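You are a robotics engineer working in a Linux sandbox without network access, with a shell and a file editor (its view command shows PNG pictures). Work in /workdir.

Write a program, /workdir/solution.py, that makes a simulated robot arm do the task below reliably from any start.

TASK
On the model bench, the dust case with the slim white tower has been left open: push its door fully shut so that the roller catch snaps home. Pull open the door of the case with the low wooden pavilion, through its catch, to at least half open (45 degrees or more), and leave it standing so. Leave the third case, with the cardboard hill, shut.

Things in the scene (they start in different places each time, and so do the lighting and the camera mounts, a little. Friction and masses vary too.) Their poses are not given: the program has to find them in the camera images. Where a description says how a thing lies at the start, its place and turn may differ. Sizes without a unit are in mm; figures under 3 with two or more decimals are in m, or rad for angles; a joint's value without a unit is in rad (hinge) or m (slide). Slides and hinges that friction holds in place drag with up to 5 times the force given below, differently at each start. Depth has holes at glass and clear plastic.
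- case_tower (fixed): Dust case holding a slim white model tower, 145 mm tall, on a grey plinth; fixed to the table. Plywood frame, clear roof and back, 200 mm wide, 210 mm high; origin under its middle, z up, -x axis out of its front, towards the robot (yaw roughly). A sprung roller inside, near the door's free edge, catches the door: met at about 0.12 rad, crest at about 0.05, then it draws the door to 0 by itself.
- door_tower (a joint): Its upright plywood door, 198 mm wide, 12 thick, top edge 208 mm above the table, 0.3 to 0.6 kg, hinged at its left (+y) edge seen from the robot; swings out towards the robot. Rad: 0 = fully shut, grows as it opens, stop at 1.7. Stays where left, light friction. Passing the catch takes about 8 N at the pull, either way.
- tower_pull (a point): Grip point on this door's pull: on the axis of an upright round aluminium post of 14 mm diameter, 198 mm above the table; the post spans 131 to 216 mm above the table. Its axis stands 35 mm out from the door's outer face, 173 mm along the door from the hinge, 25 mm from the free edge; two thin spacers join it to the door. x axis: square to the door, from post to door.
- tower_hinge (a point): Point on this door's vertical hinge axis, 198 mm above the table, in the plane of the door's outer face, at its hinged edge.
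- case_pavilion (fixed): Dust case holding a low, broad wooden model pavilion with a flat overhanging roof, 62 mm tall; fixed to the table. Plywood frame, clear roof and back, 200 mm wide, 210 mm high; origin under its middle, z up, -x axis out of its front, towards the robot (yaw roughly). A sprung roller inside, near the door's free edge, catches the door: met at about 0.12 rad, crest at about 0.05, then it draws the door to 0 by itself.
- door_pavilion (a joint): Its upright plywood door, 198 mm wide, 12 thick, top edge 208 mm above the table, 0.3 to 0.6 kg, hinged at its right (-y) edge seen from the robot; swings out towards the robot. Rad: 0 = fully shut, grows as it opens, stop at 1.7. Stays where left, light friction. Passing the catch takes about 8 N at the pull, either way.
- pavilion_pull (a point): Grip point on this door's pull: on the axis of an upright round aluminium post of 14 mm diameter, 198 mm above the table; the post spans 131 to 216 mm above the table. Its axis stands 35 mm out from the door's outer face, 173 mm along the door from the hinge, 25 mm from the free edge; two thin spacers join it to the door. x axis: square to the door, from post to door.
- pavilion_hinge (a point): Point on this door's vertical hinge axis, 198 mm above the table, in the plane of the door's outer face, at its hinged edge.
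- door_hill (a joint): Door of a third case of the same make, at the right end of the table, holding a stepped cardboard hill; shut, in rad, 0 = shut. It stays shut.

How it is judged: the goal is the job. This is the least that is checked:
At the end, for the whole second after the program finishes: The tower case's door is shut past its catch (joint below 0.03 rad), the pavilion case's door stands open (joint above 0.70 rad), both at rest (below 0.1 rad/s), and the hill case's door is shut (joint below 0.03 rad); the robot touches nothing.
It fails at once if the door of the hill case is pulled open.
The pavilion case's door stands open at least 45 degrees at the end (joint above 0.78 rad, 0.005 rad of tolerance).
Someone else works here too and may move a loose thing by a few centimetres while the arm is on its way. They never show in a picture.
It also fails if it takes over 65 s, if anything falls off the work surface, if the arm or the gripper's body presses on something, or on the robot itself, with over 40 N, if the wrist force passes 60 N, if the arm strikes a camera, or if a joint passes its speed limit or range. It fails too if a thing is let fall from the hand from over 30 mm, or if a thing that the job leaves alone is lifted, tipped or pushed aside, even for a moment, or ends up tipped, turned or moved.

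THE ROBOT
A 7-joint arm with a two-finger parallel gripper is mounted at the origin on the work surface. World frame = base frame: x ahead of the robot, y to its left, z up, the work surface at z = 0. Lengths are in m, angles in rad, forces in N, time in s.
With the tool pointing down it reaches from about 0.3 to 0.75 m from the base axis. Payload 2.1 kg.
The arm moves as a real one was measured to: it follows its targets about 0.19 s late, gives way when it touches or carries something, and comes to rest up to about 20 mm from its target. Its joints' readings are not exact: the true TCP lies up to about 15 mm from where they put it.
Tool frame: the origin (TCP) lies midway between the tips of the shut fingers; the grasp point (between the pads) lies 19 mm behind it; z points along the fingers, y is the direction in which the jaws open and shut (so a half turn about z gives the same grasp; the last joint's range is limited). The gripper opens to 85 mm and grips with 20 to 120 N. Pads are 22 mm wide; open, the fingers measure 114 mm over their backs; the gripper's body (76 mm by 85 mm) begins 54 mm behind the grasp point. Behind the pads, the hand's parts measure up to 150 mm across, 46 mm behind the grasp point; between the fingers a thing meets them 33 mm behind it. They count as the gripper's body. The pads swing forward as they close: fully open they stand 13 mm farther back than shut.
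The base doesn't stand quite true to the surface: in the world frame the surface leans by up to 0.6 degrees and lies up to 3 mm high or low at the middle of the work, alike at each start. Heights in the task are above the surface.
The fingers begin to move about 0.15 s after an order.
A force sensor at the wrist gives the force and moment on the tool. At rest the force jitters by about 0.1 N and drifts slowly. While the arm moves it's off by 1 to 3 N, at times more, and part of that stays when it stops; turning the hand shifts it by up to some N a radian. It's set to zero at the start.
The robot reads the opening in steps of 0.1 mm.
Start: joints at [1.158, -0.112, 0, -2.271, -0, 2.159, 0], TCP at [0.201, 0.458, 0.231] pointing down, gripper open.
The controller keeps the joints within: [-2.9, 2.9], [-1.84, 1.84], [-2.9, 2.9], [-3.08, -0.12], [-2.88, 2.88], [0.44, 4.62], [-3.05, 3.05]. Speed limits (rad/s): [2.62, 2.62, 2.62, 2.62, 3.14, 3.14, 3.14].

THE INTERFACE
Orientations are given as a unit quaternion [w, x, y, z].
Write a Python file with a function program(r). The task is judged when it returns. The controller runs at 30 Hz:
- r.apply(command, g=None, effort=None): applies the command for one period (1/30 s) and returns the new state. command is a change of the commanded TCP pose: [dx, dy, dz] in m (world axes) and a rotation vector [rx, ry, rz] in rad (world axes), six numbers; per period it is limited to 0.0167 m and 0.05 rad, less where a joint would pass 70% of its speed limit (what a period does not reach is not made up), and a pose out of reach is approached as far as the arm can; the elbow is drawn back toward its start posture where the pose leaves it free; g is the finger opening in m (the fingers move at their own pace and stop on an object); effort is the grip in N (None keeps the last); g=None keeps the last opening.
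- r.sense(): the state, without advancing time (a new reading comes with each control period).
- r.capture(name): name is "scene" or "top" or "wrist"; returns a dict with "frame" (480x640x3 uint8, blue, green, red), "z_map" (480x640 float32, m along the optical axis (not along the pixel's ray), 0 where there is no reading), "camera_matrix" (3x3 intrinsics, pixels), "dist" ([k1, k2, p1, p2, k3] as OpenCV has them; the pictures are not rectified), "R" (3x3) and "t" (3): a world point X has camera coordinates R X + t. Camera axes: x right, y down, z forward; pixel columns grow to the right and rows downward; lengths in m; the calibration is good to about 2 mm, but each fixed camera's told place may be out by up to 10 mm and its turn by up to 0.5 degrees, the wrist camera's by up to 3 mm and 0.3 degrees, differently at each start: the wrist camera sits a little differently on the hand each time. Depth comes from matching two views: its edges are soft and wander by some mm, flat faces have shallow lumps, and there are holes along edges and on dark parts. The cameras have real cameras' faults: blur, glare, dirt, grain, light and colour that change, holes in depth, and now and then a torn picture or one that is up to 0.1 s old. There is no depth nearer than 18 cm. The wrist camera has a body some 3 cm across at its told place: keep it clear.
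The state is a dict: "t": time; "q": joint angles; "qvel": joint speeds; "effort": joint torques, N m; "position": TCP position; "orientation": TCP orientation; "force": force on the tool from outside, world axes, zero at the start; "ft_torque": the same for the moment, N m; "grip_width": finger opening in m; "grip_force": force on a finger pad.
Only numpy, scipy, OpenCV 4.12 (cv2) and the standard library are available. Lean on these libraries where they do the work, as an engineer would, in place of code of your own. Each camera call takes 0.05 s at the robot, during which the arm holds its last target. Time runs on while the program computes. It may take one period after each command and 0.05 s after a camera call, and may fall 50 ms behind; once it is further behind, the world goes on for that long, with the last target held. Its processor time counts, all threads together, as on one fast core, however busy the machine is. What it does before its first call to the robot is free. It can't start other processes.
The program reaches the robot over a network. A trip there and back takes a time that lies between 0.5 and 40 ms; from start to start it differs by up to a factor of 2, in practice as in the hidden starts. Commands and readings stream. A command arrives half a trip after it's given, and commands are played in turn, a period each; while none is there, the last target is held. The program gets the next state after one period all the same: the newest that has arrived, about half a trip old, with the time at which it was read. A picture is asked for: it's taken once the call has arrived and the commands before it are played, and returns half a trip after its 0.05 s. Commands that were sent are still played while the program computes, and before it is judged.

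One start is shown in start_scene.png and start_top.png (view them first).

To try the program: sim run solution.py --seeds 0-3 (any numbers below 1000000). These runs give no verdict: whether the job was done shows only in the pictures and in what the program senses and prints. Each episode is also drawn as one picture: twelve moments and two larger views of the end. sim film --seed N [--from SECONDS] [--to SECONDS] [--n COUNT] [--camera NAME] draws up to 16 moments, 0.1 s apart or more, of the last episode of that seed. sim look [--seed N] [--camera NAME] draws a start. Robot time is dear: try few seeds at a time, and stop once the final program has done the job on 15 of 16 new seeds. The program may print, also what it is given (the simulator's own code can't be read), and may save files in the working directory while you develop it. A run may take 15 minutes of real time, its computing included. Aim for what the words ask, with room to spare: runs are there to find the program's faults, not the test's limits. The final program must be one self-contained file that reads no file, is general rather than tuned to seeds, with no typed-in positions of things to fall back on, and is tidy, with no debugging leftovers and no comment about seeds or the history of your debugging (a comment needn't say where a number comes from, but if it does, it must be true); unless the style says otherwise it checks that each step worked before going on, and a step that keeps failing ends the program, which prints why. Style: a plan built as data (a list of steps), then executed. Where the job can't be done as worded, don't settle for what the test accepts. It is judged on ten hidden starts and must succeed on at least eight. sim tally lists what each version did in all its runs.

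View /workdir/start_scene.png

View /workdir/start_top.png

```bash
cd /workdir; ls -la; sim --help; sim run --help; sim look --help; sim film --help; nproc; python3 -V
```

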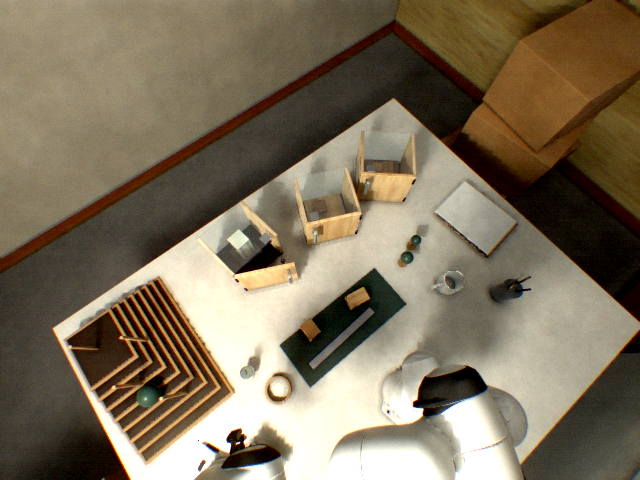

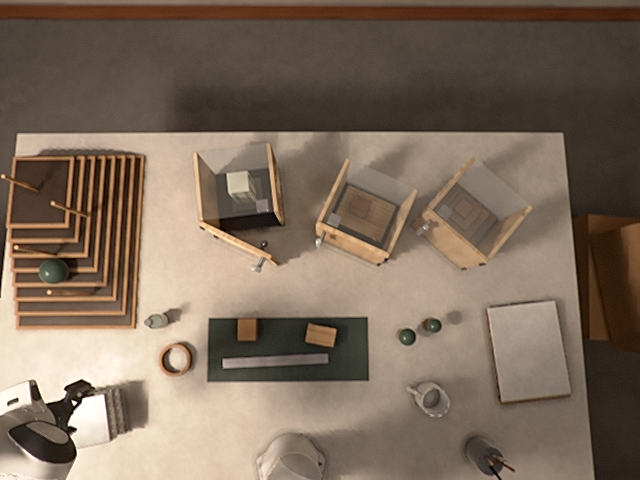

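```text
total 928
drwxr-xr-x  3 agent agent   4096 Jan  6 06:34 .
drwxr-xr-x 23 root  root    4096 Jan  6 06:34 ..
drwxr-xr-x  2 agent agent   4096 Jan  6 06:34 pics
-rw-r--r--  1 agent agent 511741 Jan  1  1970 start_scene.png
-rw-r--r--  1 agent agent 423722 Jan  1  1970 start_top.png
usage: sim [-h] {run,look,film,tally} ...

positional arguments:
  {run,look,film,tally}

options:
  -h, --help            show this help message and exit
usage: sim run [-h] [--seeds SEEDS] [--film] program

positional arguments:
  program

options:
  -h, --help     show this help message and exit
  --seeds SEEDS
  --film
usage: sim look [-h] [--seed SEED] [--camera CAMERA]

options:
  -h, --help       show this help message and exit
  --seed SEED
  --camera CAMERA
usage: sim film [-h] [--seed SEED] [--from START] [--to STOP] [--n N]
                [--camera CAMERA]

options:
  -h, --help       show this help message and exit
  --seed SEED
  --from START
  --to STOP
  --n N
  --camera CAMERA
4
Python 3.13.15
```

```bash
cd /workdir; for s in 1 2 3 4 5 6; do sim look --seed $s --camera top; done; ls -R pics
cat > grab.py <<'E'
import numpy as np, pickle, os
def program(r):
    s=r.sense(); print(s)
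    d={n:r.capture(n) for n in ("scene","top","wrist")}
    for n,c in d.items(): print(n,c['camera_matrix'],c['dist'],-c['R'].T@c['t'],c['R'])
    i=0
    os.makedirs('data',exist_ok=True)
    while os.path.exists(f'data/g{i}.pkl'): i+=1
    print('saved',i)
    pickle.dump((s,d),open(f'data/g{i}.pkl','wb'))
E
sim run grab.py --seeds 0; ls data
```

```text
picture: /workdir/pics/look_1.png
picture: /workdir/pics/look_2.png
picture: /workdir/pics/look_3.png
picture: /workdir/pics/look_4.png
picture: /workdir/pics/look_5.png
picture: /workdir/pics/look_6.png
pics:
look_1.png
look_2.png
look_3.png
look_4.png
look_5.png
look_6.png
seed 0: ran (1.5 s)
  peaks (forces smoothed over 0.04 s; joint_speed as a share of its limit): {'wrist_N': 0.03, 'joint_speed': 0.0}
  printed:
    {'t': 0.0, 'q': array([ 1.15799062e+00, -1.02234116e-01,  4.22403592e-06, -2.26993812e+00,
           -1.34092558e-07,  2.15917113e+00,  1.71388883e-05]), 'qvel': array([-1.67302487e-03, -9.35392663e-04, -1.60804897e-03, -6.44167044e-06,
            4.91916224e-04,  3.08061515e-03,  5.57244941e-04]), 'effort': array([  0.11672312, -28.40069371,   0.03276447,  23.51214203,
             0.65920106,   2.60692881,  -0.04579951]), 'position': array([0.2003454 , 0.45744493, 0.22702129]), 'orientation': array([ 0.00233478,  0.83700872,  0.54717291, -0.00357088]), 'force': array([0., 0., 0.]), 'ft_torque': array([-0.00152784, -0.00098826, -0.00229811]), 'grip_force': 0.0, 'grip_width': 0.085396}
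    scene [[332.17777778   0.         319.5       ]
     [  0.         332.17777778 239.5       ]
     [  0.           0.           1.        ]] [ 0.001  -0.0002  0.      0.      0.    ] [0.23939299 0.1750203  1.25819101] [[-0.64489362 -0.76425841 -0.00461539]
     [-0.71211827  0.60306759 -0.35943991]
     [ 0.27748837 -0.2285138  -0.93315682]]
    top [[431.4          0.         329.14666667]
     [  0.         430.93333333 240.1       ]
     [  0.           0.           1.        ]] [-5.457e-02  6.415e-02  2.800e-04 -1.000e-05 -2.073e-02] [ 0.43314803 -0.11524278  1.26631532] [[-1.01711320e-02 -9.99948249e-01 -2.17344147e-04]
     [-9.89453824e-01  1.00957934e-02 -1.44496387e-01]
     [ 1.44491104e-01 -1.25463983e-03 -9.89505304e-01]]
    wrist [[605.8   0.  314.7]
     [  0.  605.8 251.4]
     [  0.    0.    1. ]] [0.0078 0.     0.     0.     0.    ] [0.18010561 0.37877284 0.37112091] [[-0.9162515   0.40060183  0.00116699]
     [ 0.3820215   0.87287047  0.30357324]
     [ 0.12059336  0.27859525 -0.95280739]]
    saved 0
1 run
g0.pkl
```

```bash
cd /workdir; python3 -c "
import cv2,numpy as np
im=[cv2.imread(f'pics/look_{i}.png') for i in range(1,7)]
print(im[0].shape)
cv2.imwrite('m.png',np.vstack([np.hstack(im[:3]),np.hstack(im[3:])]))
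import pickle
s,d=pickle.load(open('data/g0.pkl','rb'))
rows=[]
for n,c in d.items():
    z=c['z_map'];K=c['camera_matrix']
    v,u=np.mgrid[:480,:640]
    p=cv2.undistortPoints(np.stack([u,v],-1).reshape(-1,1,2).astype(np.float32),K,c['dist']).reshape(480,640,2)
    P=(np.dstack([p,np.ones((480,640))])*z[...,None]-c['t'])@c['R']
    h=cv2.applyColorMap(np.clip((P[...,2]+.02)/.27*255,0,255).astype(np.uint8),cv2.COLORMAP_TURBO);h[z==0]=0
    rows.append(np.vstack([c['frame'],h]))
cv2.imwrite('m2.png',np.hstack(rows))
"; python3 -c "import matplotlib"
```

View /workdir/m.png

View /workdir/m2.png

```text
(480, 640, 3)
Traceback (most recent call last):
  File "<string>", line 1, in <module>
    import matplotlib
ModuleNotFoundError: No module named 'matplotlib'
```

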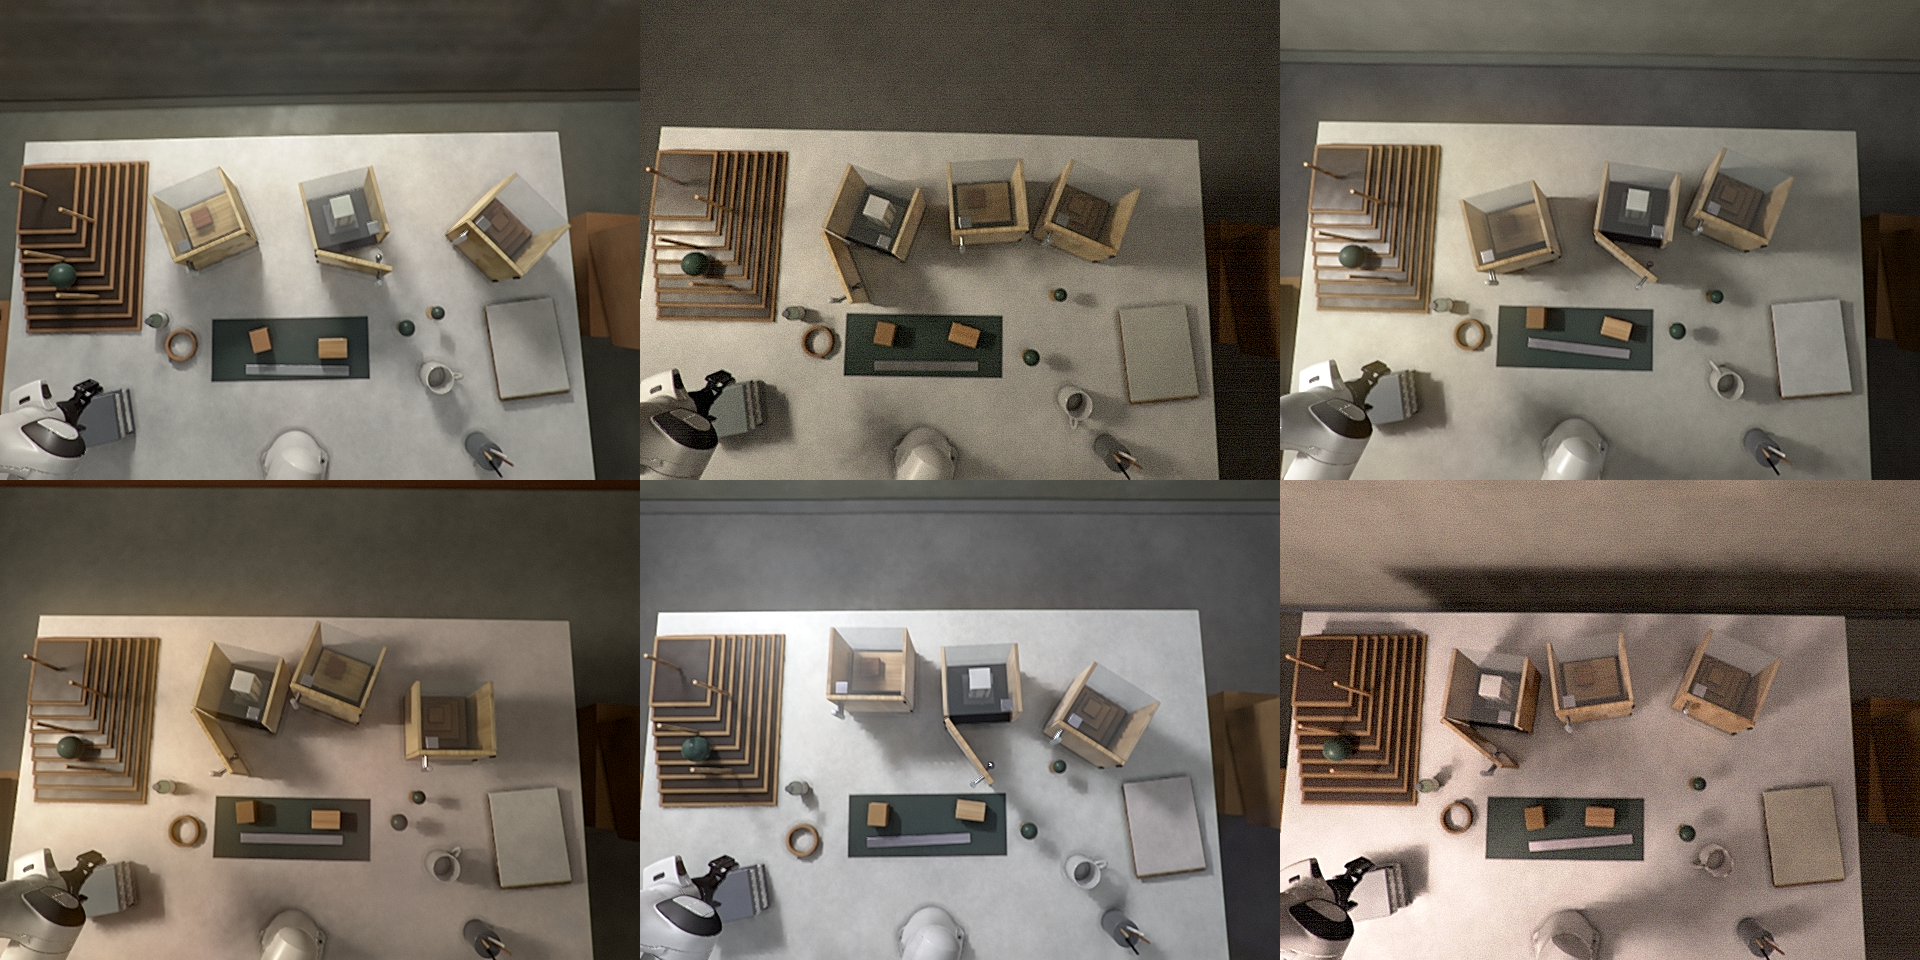

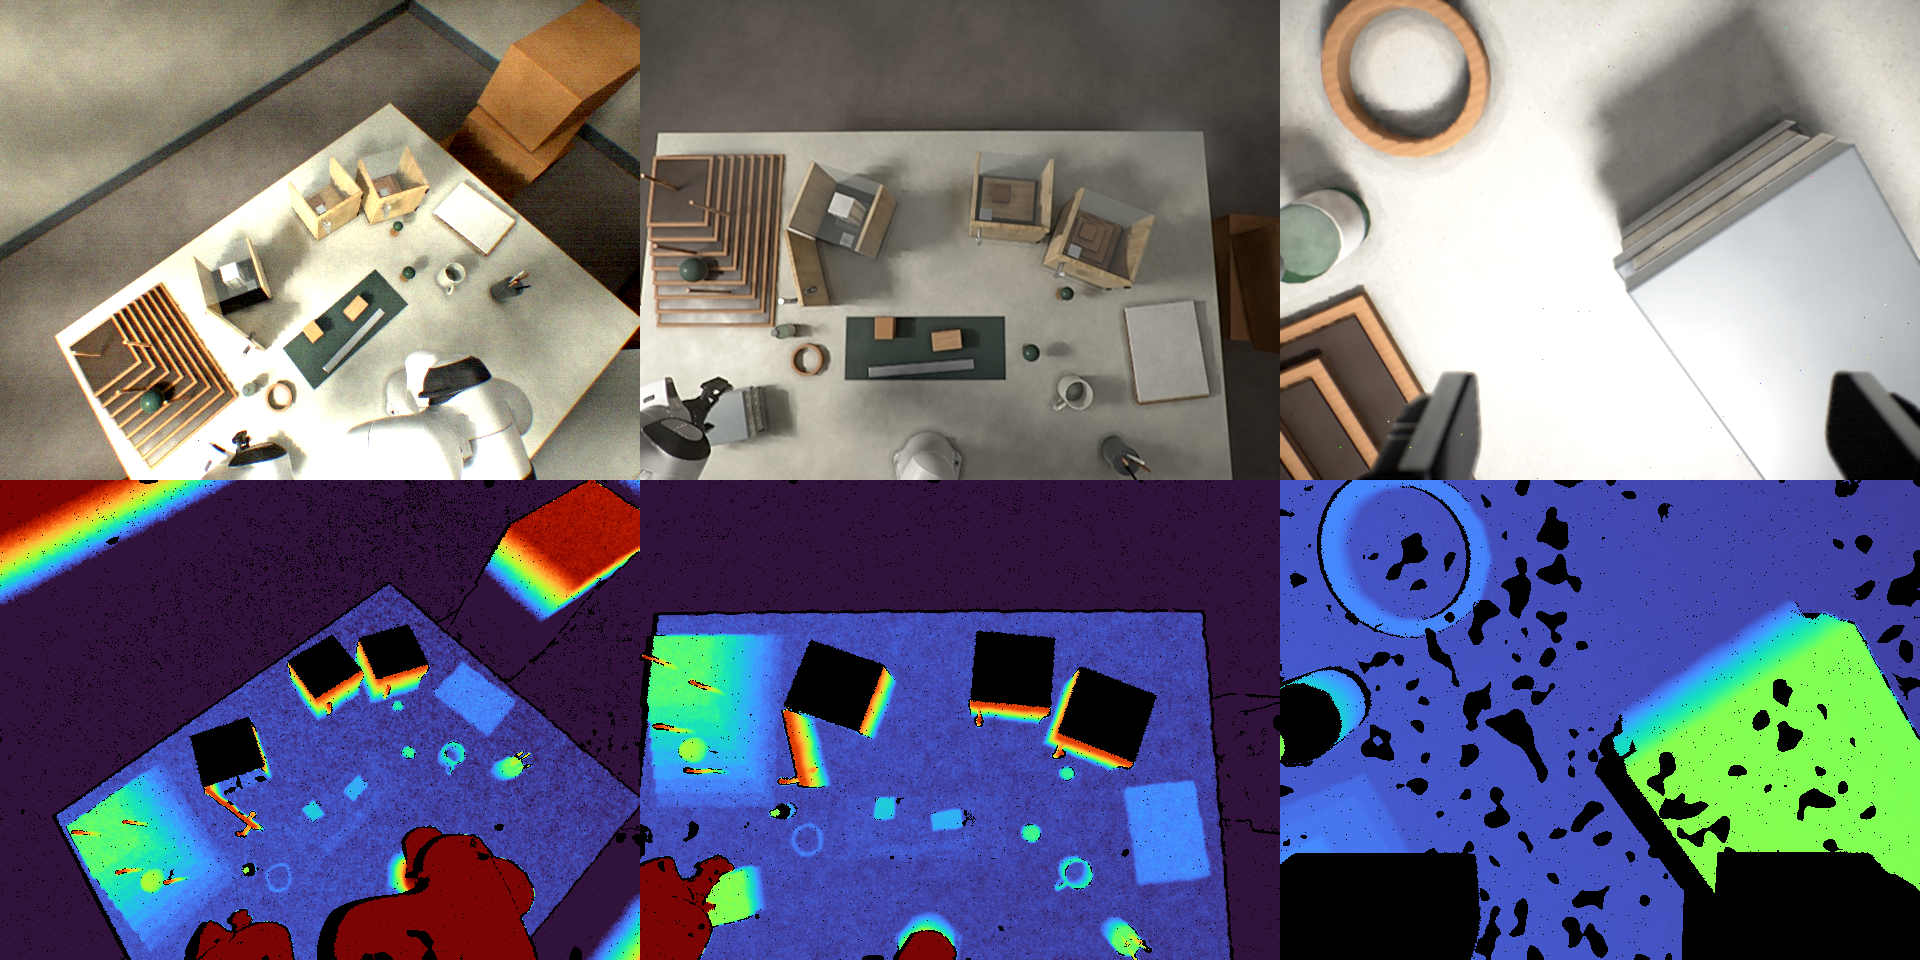

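```bash
cd /workdir; cat > a1.py <<'E'
import cv2,numpy as np,pickle,sys
s,d=pickle.load(open('data/g0.pkl','rb'))
out=[]
for n in ('top','scene'):
    c=d[n];z=c['z_map'];K=c['camera_matrix']
    v,u=np.mgrid[:480,:640]
    p=cv2.undistortPoints(np.stack([u,v],-1).reshape(-1,1,2).astype(np.float32),K,c['dist']).reshape(480,640,2)
    ray=np.dstack([p,np.ones((480,640))])@c['R'];o=-c['R'].T@c['t']
    P=o+ray*z[...,None]
    m=(z>0)&(abs(P[...,2])<.02)&(P[...,0]>.2)&(P[...,0]<.8)&(abs(P[...,1])<.6)
    print(np.linalg.lstsq(np.c_[P[m][:,:2],np.ones(m.sum())],P[m][:,2],rcond=None)[0])
    Q=o+ray*((.21-o[2])/ray[...,2])[...,None]
    h=cv2.morphologyEx((z==0).astype(np.uint8),cv2.MORPH_OPEN,np.ones((7,7)))
    N,L,st,_=cv2.connectedComponentsWithStats(h)
    img=np.zeros((700,1200,3),np.uint8)
    def px(X): return np.stack([(0.5-X[...,1])*1000,(0.95-X[...,0])*1000],-1)
    for i in range(1,N):
        if st[i,4]>1500:
            print(n,st[i,4],cv2.minAreaRect((Q[L==i][:,:2]*1000).astype(np.float32)))
            for a in px(Q[L==i]): cv2.circle(img,tuple(int(x) for x in a),1,(90,90,90),-1)
    m=(z>0)&(P[...,2]>.025)&(P[...,2]<.25)
    pp=P[m];pp=pp[np.argsort(pp[:,2])]
    col=cv2.applyColorMap((pp[:,2]/.25*255).astype(np.uint8)[:,None],cv2.COLORMAP_TURBO)[:,0]
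    for a,cc in zip(px(pp),col): cv2.circle(img,tuple(int(x) for x in a),1,cc.tolist(),-1)
    out.append(img)
cv2.imwrite('m.png',np.vstack(out))
E
python3 a1.py
```

View /workdir/m.png

```text
[0.00197855 0.00566968 0.00089558]
top 5527 ((718.6834106445312, -227.7412567138672), (200.3916778564453, 182.12672424316406), 84.14862823486328)
top 5627 ((679.147705078125, 224.87734985351562), (206.38772583007812, 188.62384033203125), 70.50778198242188)
top 5740 ((601.2173461914062, -460.82830810546875), (204.21453857421875, 184.07763671875), 67.72057342529297)
[-0.00164102  0.00963433  0.00231064]
scene 2335 ((584.94091796875, -462.0562744140625), (206.20266723632812, 187.76963806152344), 67.66559600830078)
scene 2458 ((702.67578125, -229.27984619140625), (205.38583374023438, 187.047607421875), 83.68666076660156)
scene 3326 ((664.7975463867188, 221.09866333007812), (202.8137969970703, 185.39601135253906), 69.41021728515625)
```

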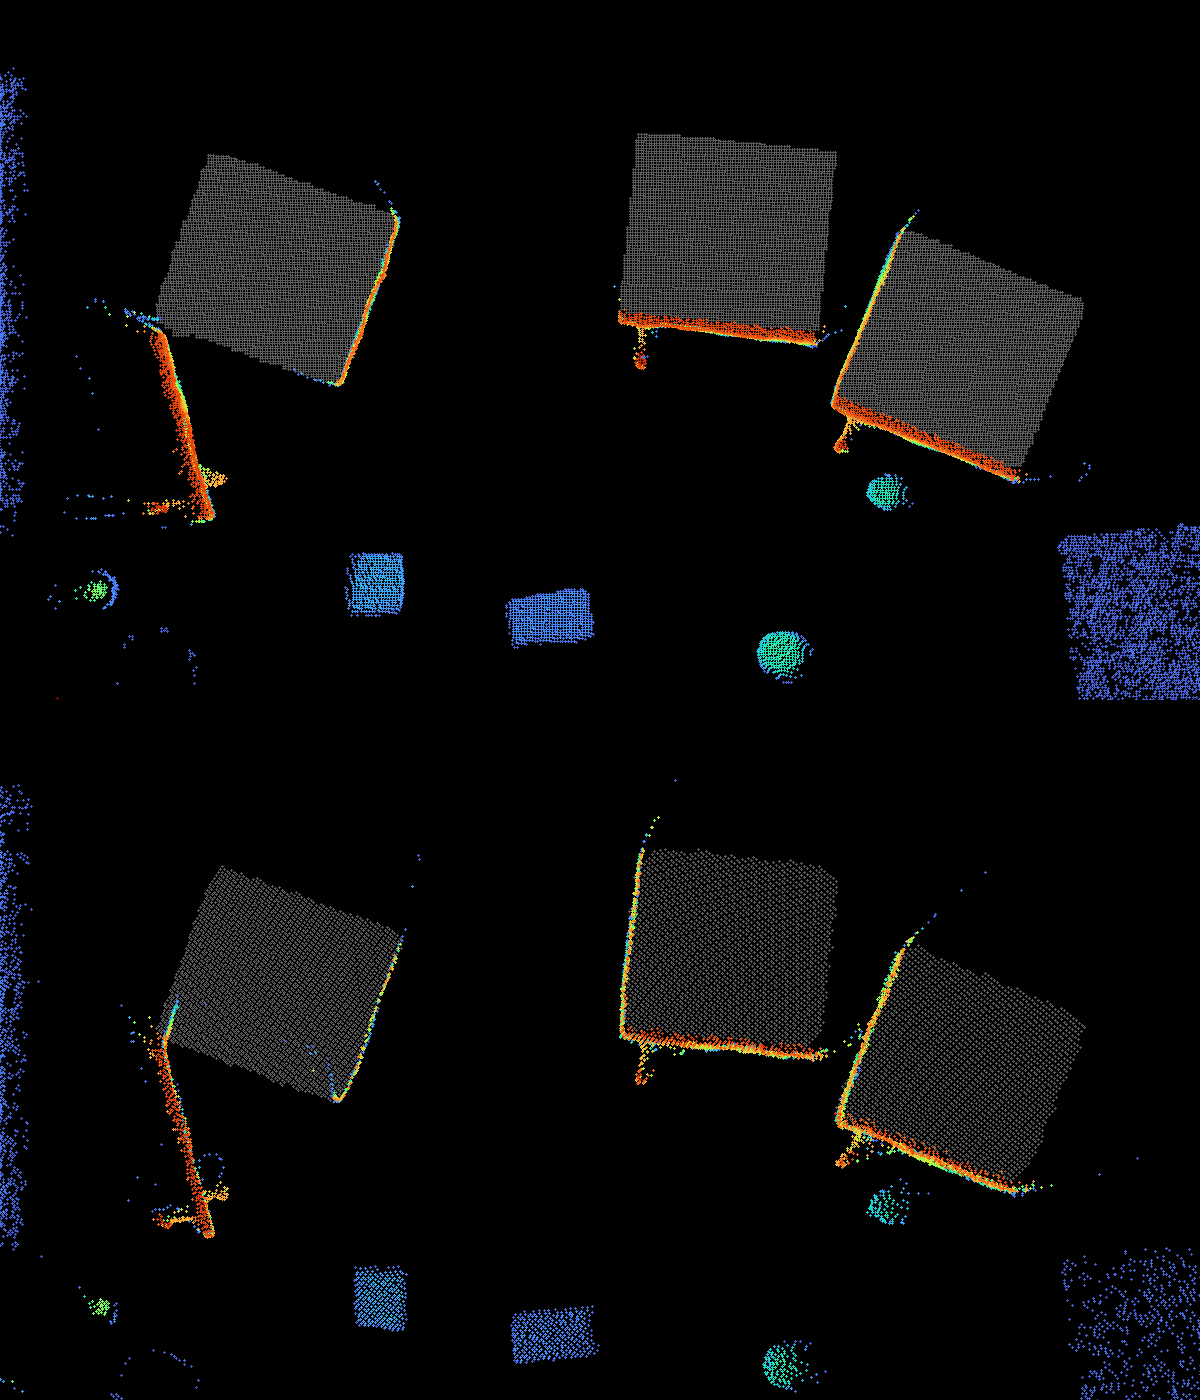

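```bash
cd /workdir; cat > base.py <<'E'
import cv2
import numpy as np
from scipy.spatial.transform import Rotation

CASE_W, CASE_D, CASE_H = 0.200, 0.180, 0.210
DOOR_W, DOOR_T, DOOR_H = 0.198, 0.012, 0.208
POST_ALONG, POST_OUT, POST_R, POST_TOP = 0.173, 0.035, 0.007, 0.216
LEFT, RIGHT = 1, -1
DT=1/30
class Failure(Exception): pass
def unit(a): return np.array([np.cos(a), np.sin(a)])

class Door:
    def __init__(self, hinge, yaw, side, angle=0.0):
        self.hinge, self.yaw, self.side, self.angle = np.array(hinge), yaw, side, angle
    def heading(self, angle=None):
        return self.yaw - self.side * (self.angle if angle is None else angle)
    def axes(self, angle=None):
        h = self.heading(angle)
        return np.array([-self.side * unit(h + np.pi / 2), -unit(h)])
    def point(self, along, out, angle=None):
        return self.hinge + np.array([along, out]) @ self.axes(angle)
    def local(self, xy, angle=None):
        return (xy - self.hinge) @ self.axes(angle).T

def cloud(shot, step=1):
    v, u = np.mgrid[0:480:step, 0:640:step]
    z = shot["z_map"][::step, ::step]
    ok = z > 0
    uv = np.stack([u[ok], v[ok]], -1).astype(np.float32)
    rays = cv2.undistortPoints(uv[:, None], shot["camera_matrix"], shot["dist"])[:, 0]
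    return (np.c_[rays, np.ones(len(rays))] * z[ok, None] - shot["t"]) @ shot["R"]

def project(shot, pts):
    uv, _ = cv2.projectPoints(np.asarray(pts, float).reshape(-1, 3), cv2.Rodrigues(shot["R"])[0], shot["t"], shot["camera_matrix"], shot["dist"])
    return uv[:, 0]

def find_roofs(shot):
    cell = 0.004
    x, y = np.meshgrid(np.arange(0.25, 1.0, cell), np.arange(-0.8, 0.8, cell), indexing="ij")
    uv = project(shot, np.dstack([x, y, np.full_like(x, CASE_H)])).astype(np.float32)
    hole = cv2.remap((shot["z_map"] == 0).astype(np.float32), uv.reshape(*x.shape, 2), None, cv2.INTER_LINEAR)
    k = np.dstack(np.mgrid[-40:41, -40:41]) * cell
    yaws = np.radians(np.arange(-70, 71, 2))
    scores = []
    for yaw in yaws:
        edge = np.maximum(abs(k @ unit(yaw)) - CASE_D / 2, abs(k @ unit(yaw + np.pi / 2)) - CASE_W / 2)
        inside = np.clip(0.5 - edge / cell, 0, 1)
        rim = (1 - inside) * (edge < 0.015)
        scores.append(cv2.filter2D(hole, -1, ((inside - rim) / inside.sum()).astype(np.float32)))
    scores = np.array(scores)
    roofs = []
    for _ in range(3):
        a, i, j = np.unravel_index(scores.argmax(), scores.shape)
        roofs.append((np.array([x[i, j], y[i, j]]), yaws[a],scores[a,i,j]))
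        scores[:, np.hypot(x - x[i, j], y - y[i, j]) < 0.16] = 0
    return sorted(roofs, key=lambda r: r[0][1])

def door_of(roof, side, pts):
    c, yaw = roof[:2]
    door = Door(c - (CASE_D / 2 + DOOR_T) * unit(yaw) + side * DOOR_W / 2 * unit(yaw + np.pi / 2), yaw, side)
    near = pts[(np.linalg.norm(pts[:, :2] - door.hinge, axis=1) < 0.22) & (abs(pts[:, 2] - 0.19) < 0.035), :2]
    angles = np.arange(-0.1, 1.75, 0.02)
    sc=[]
    for a in angles:
        l = door.local(near, a)
        on = (abs(l[:, 1] + DOOR_T / 2) < 0.011) & (l[:, 0] > 0.02) & (l[:, 0] < DOOR_W)
        sc.append(np.minimum(np.histogram(l[on, 0], 18, (0.02, 0.2))[0], 12).sum()/216+on.sum()*1e-4)
    door.angle = angles[np.argmax(sc)]
    l=door.local(near)
    post=(np.linalg.norm(l-[POST_ALONG,POST_OUT],axis=1)<0.014).sum()
    return door, max(sc), post
E
cat > exp1.py <<'E'
import pickle,os
def save(o,p):
    i=0
    while os.path.exists(f'data/{p}{i}.pkl'): i+=1
    pickle.dump(o,open(f'data/{p}{i}.pkl','wb')); print('saved',p,i)
def rot(s): return Rotation.from_quat(s['orientation'],scalar_first=True)
def down(yaw): return Rotation.from_euler('xz',[np.pi,yaw])
def program(r):
    s=r.sense(); top=r.capture('top'); D={'top':top,'log':[],'w':[]}
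    roofs=find_roofs(top); pts=cloud(top)
    a=[door_of(q,LEFT,pts) for q in roofs[1:]]
    i=int(np.argmax([x[0].angle for x in a]))
    tw=a[i][0]; pv=door_of(roofs[2-i],RIGHT,pts)[0]
    print(vars(tw),vars(pv))
    cp=s['position'].copy(); cr=rot(s)
    def move(p,yaw,T,hold=1.0):
        nonlocal cp,cr,s
        p0=cp.copy(); r0=cr; dr=(down(yaw)*r0.inv()).as_rotvec(); n=int(T*30)
        for k in range(1,n+int(hold*30)+1):
            u=min(k/n,1); u=u*u*(3-2*u)
            np_=p0+(np.array(p)-p0)*u; nr=Rotation.from_rotvec(dr*u)*r0
            s=r.apply(np.r_[np_-cp,(nr*cr.inv()).as_rotvec()]); cp,cr=np_,nr
            D['log'].append((cp.copy(),cr.as_rotvec(),s))
        print(round(s['t'],2),'err',np.round((s['position']-cp)*1e3,1),np.round((rot(s)*cr.inv()).as_rotvec(),3),np.round(s['force'],1),np.round(s['q'],2))
    move([cp[0],cp[1],.31],1.158,.8,0.3)
    for d,name in ((tw,'t'),(pv,'p')):
        move([*d.point(.12,.035),.31],d.heading(),2.5)
        D['w'].append((name,s,r.capture('wrist')))
        move([*d.point(.173,.035),.27],d.heading(),1)
        D['w'].append((name,s,r.capture('wrist')))
        move([*d.point(.173,.035),.31],d.heading(),.6,.5)
    D['tw']=vars(tw);D['pv']=vars(pv)
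    save(D,'e')
E
cat base.py exp1.py > t.py; sim run t.py --seeds 0-1
```

```text
seed 0: ran (18.0 s, 2.06 s of it while the program computed)
  peaks (forces smoothed over 0.04 s; joint_speed as a share of its limit): {'wrist_N': 0.97, 'joint_speed': 0.43}
  printed:
    {'hinge': array([0.62001135, 0.35191562]), 'yaw': np.float64(-0.3490658503988659), 'side': 1, 'angle': np.float64(0.9400000000000003)} {'hinge': array([ 0.60621045, -0.31579576]), 'yaw': np.float64(-0.10471975511965978), 'side': -1, 'angle': np.float64(0.020000000000000018)}
    3.22 err [ 2.1  4.8 -2. ] [ 0.016 -0.007 -0.   ] [ 0.  -0.2 -0.4] [ 1.16 -0.18 -0.   -2.14 -0.    1.98  0.  ]
    6.72 err [ 3.2 -2.2 -3.2] [-0.014 -0.016  0.02 ] [ 0.3 -1.9 -0.2] [ 0.74  0.15 -0.13 -1.75 -0.    1.91  1.88]
    8.78 err [ 3.7  1.9 -2.1] [-0.022  0.023  0.016] [ 0.3 -1.9  0.1] [ 0.71  0.06 -0.06 -1.96 -0.    1.99  1.92]
    9.95 err [ 4.3  3.2 -4.1] [ 0.    -0.002  0.017] [ 0.2 -2.5 -0. ] [ 0.7   0.01 -0.05 -1.93 -0.    1.94  1.92]
    13.45 err [ 2.7  0.3 -3.8] [-0.005 -0.017 -0.009] [ 0.3 -0.8  0.2] [-0.06  0.17 -0.28 -1.74  0.05  1.92 -0.26]
    15.52 err [ 1.5  1.6 -0.2] [0.015 0.01  0.016] [ 0.5 -1.1 -0.1] [-0.13  0.17 -0.12 -1.82  0.03  1.97 -0.19]
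    16.68 err [ 6.5  0.8 -4.1] [ 0.009 -0.019  0.017] [ 0.9 -0.7 -0.6] [-0.16  0.14 -0.08 -1.77  0.03  1.92 -0.18]
    saved e 1
seed 1: ran (17.84 s, 1.88 s of it while the program computed)
  peaks (forces smoothed over 0.04 s; joint_speed as a share of its limit): {'wrist_N': 1.04, 'joint_speed': 0.26}
  printed:
    {'hinge': array([ 0.54564569, -0.06037038]), 'yaw': np.float64(0.20943951023931956), 'side': 1, 'angle': np.float64(0.4600000000000001)} {'hinge': array([0.6045133 , 0.11399893]), 'yaw': np.float64(0.3839724354387525), 'side': -1, 'angle': np.float64(0.020000000000000018)}
    3.04 err [ 2.1  4.8 -2. ] [ 0.016 -0.007 -0.   ] [ 0.   0.3 -0.2] [ 1.16 -0.18 -0.   -2.14  0.    1.98 -0.  ]
    6.54 err [-4.1 -0.1 -0.9] [-0.012  0.008 -0.011] [-1.4  0.5 -0.1] [ 0.05 -0.17 -0.36 -2.11 -0.08  1.95 -0.01]
    8.62 err [-1.3 -1.3  2.3] [-0.01   0.018 -0.011] [-0.9  0.3  0.4] [-0.2  -0.09 -0.22 -2.14 -0.04  2.03 -0.15]
    9.78 err [ 4.7 -3.8 -3.9] [-0.02  -0.008 -0.011] [-0.8  0.4  0.2] [-0.28 -0.12 -0.15 -2.08 -0.04  1.98 -0.15]
    13.28 err [ 1.5  1.6 -3.1] [ 0.02  -0.012  0.013] [-0.6  0.2  0.3] [ 0.2   0.01  0.18 -1.93  0.01  1.96 -0.04]
    15.35 err [-0.2  0.5  1. ] [0.006 0.018 0.013] [-0.4  0.1  0.1] [ 0.35  0.06  0.12 -1.96  0.01  2.    0.05]
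    16.52 err [ 5.6  2.9 -4. ] [ 0.016 -0.01   0.013] [-0.5  0.2 -0.3] [ 0.39  0.03  0.09 -1.91  0.01  1.95  0.05]
    saved e 0
seed 0 drawn, picture: /workdir/pics/film_3_0.png
seed 1 drawn, picture: /workdir/pics/film_3_1.png
2 run
```

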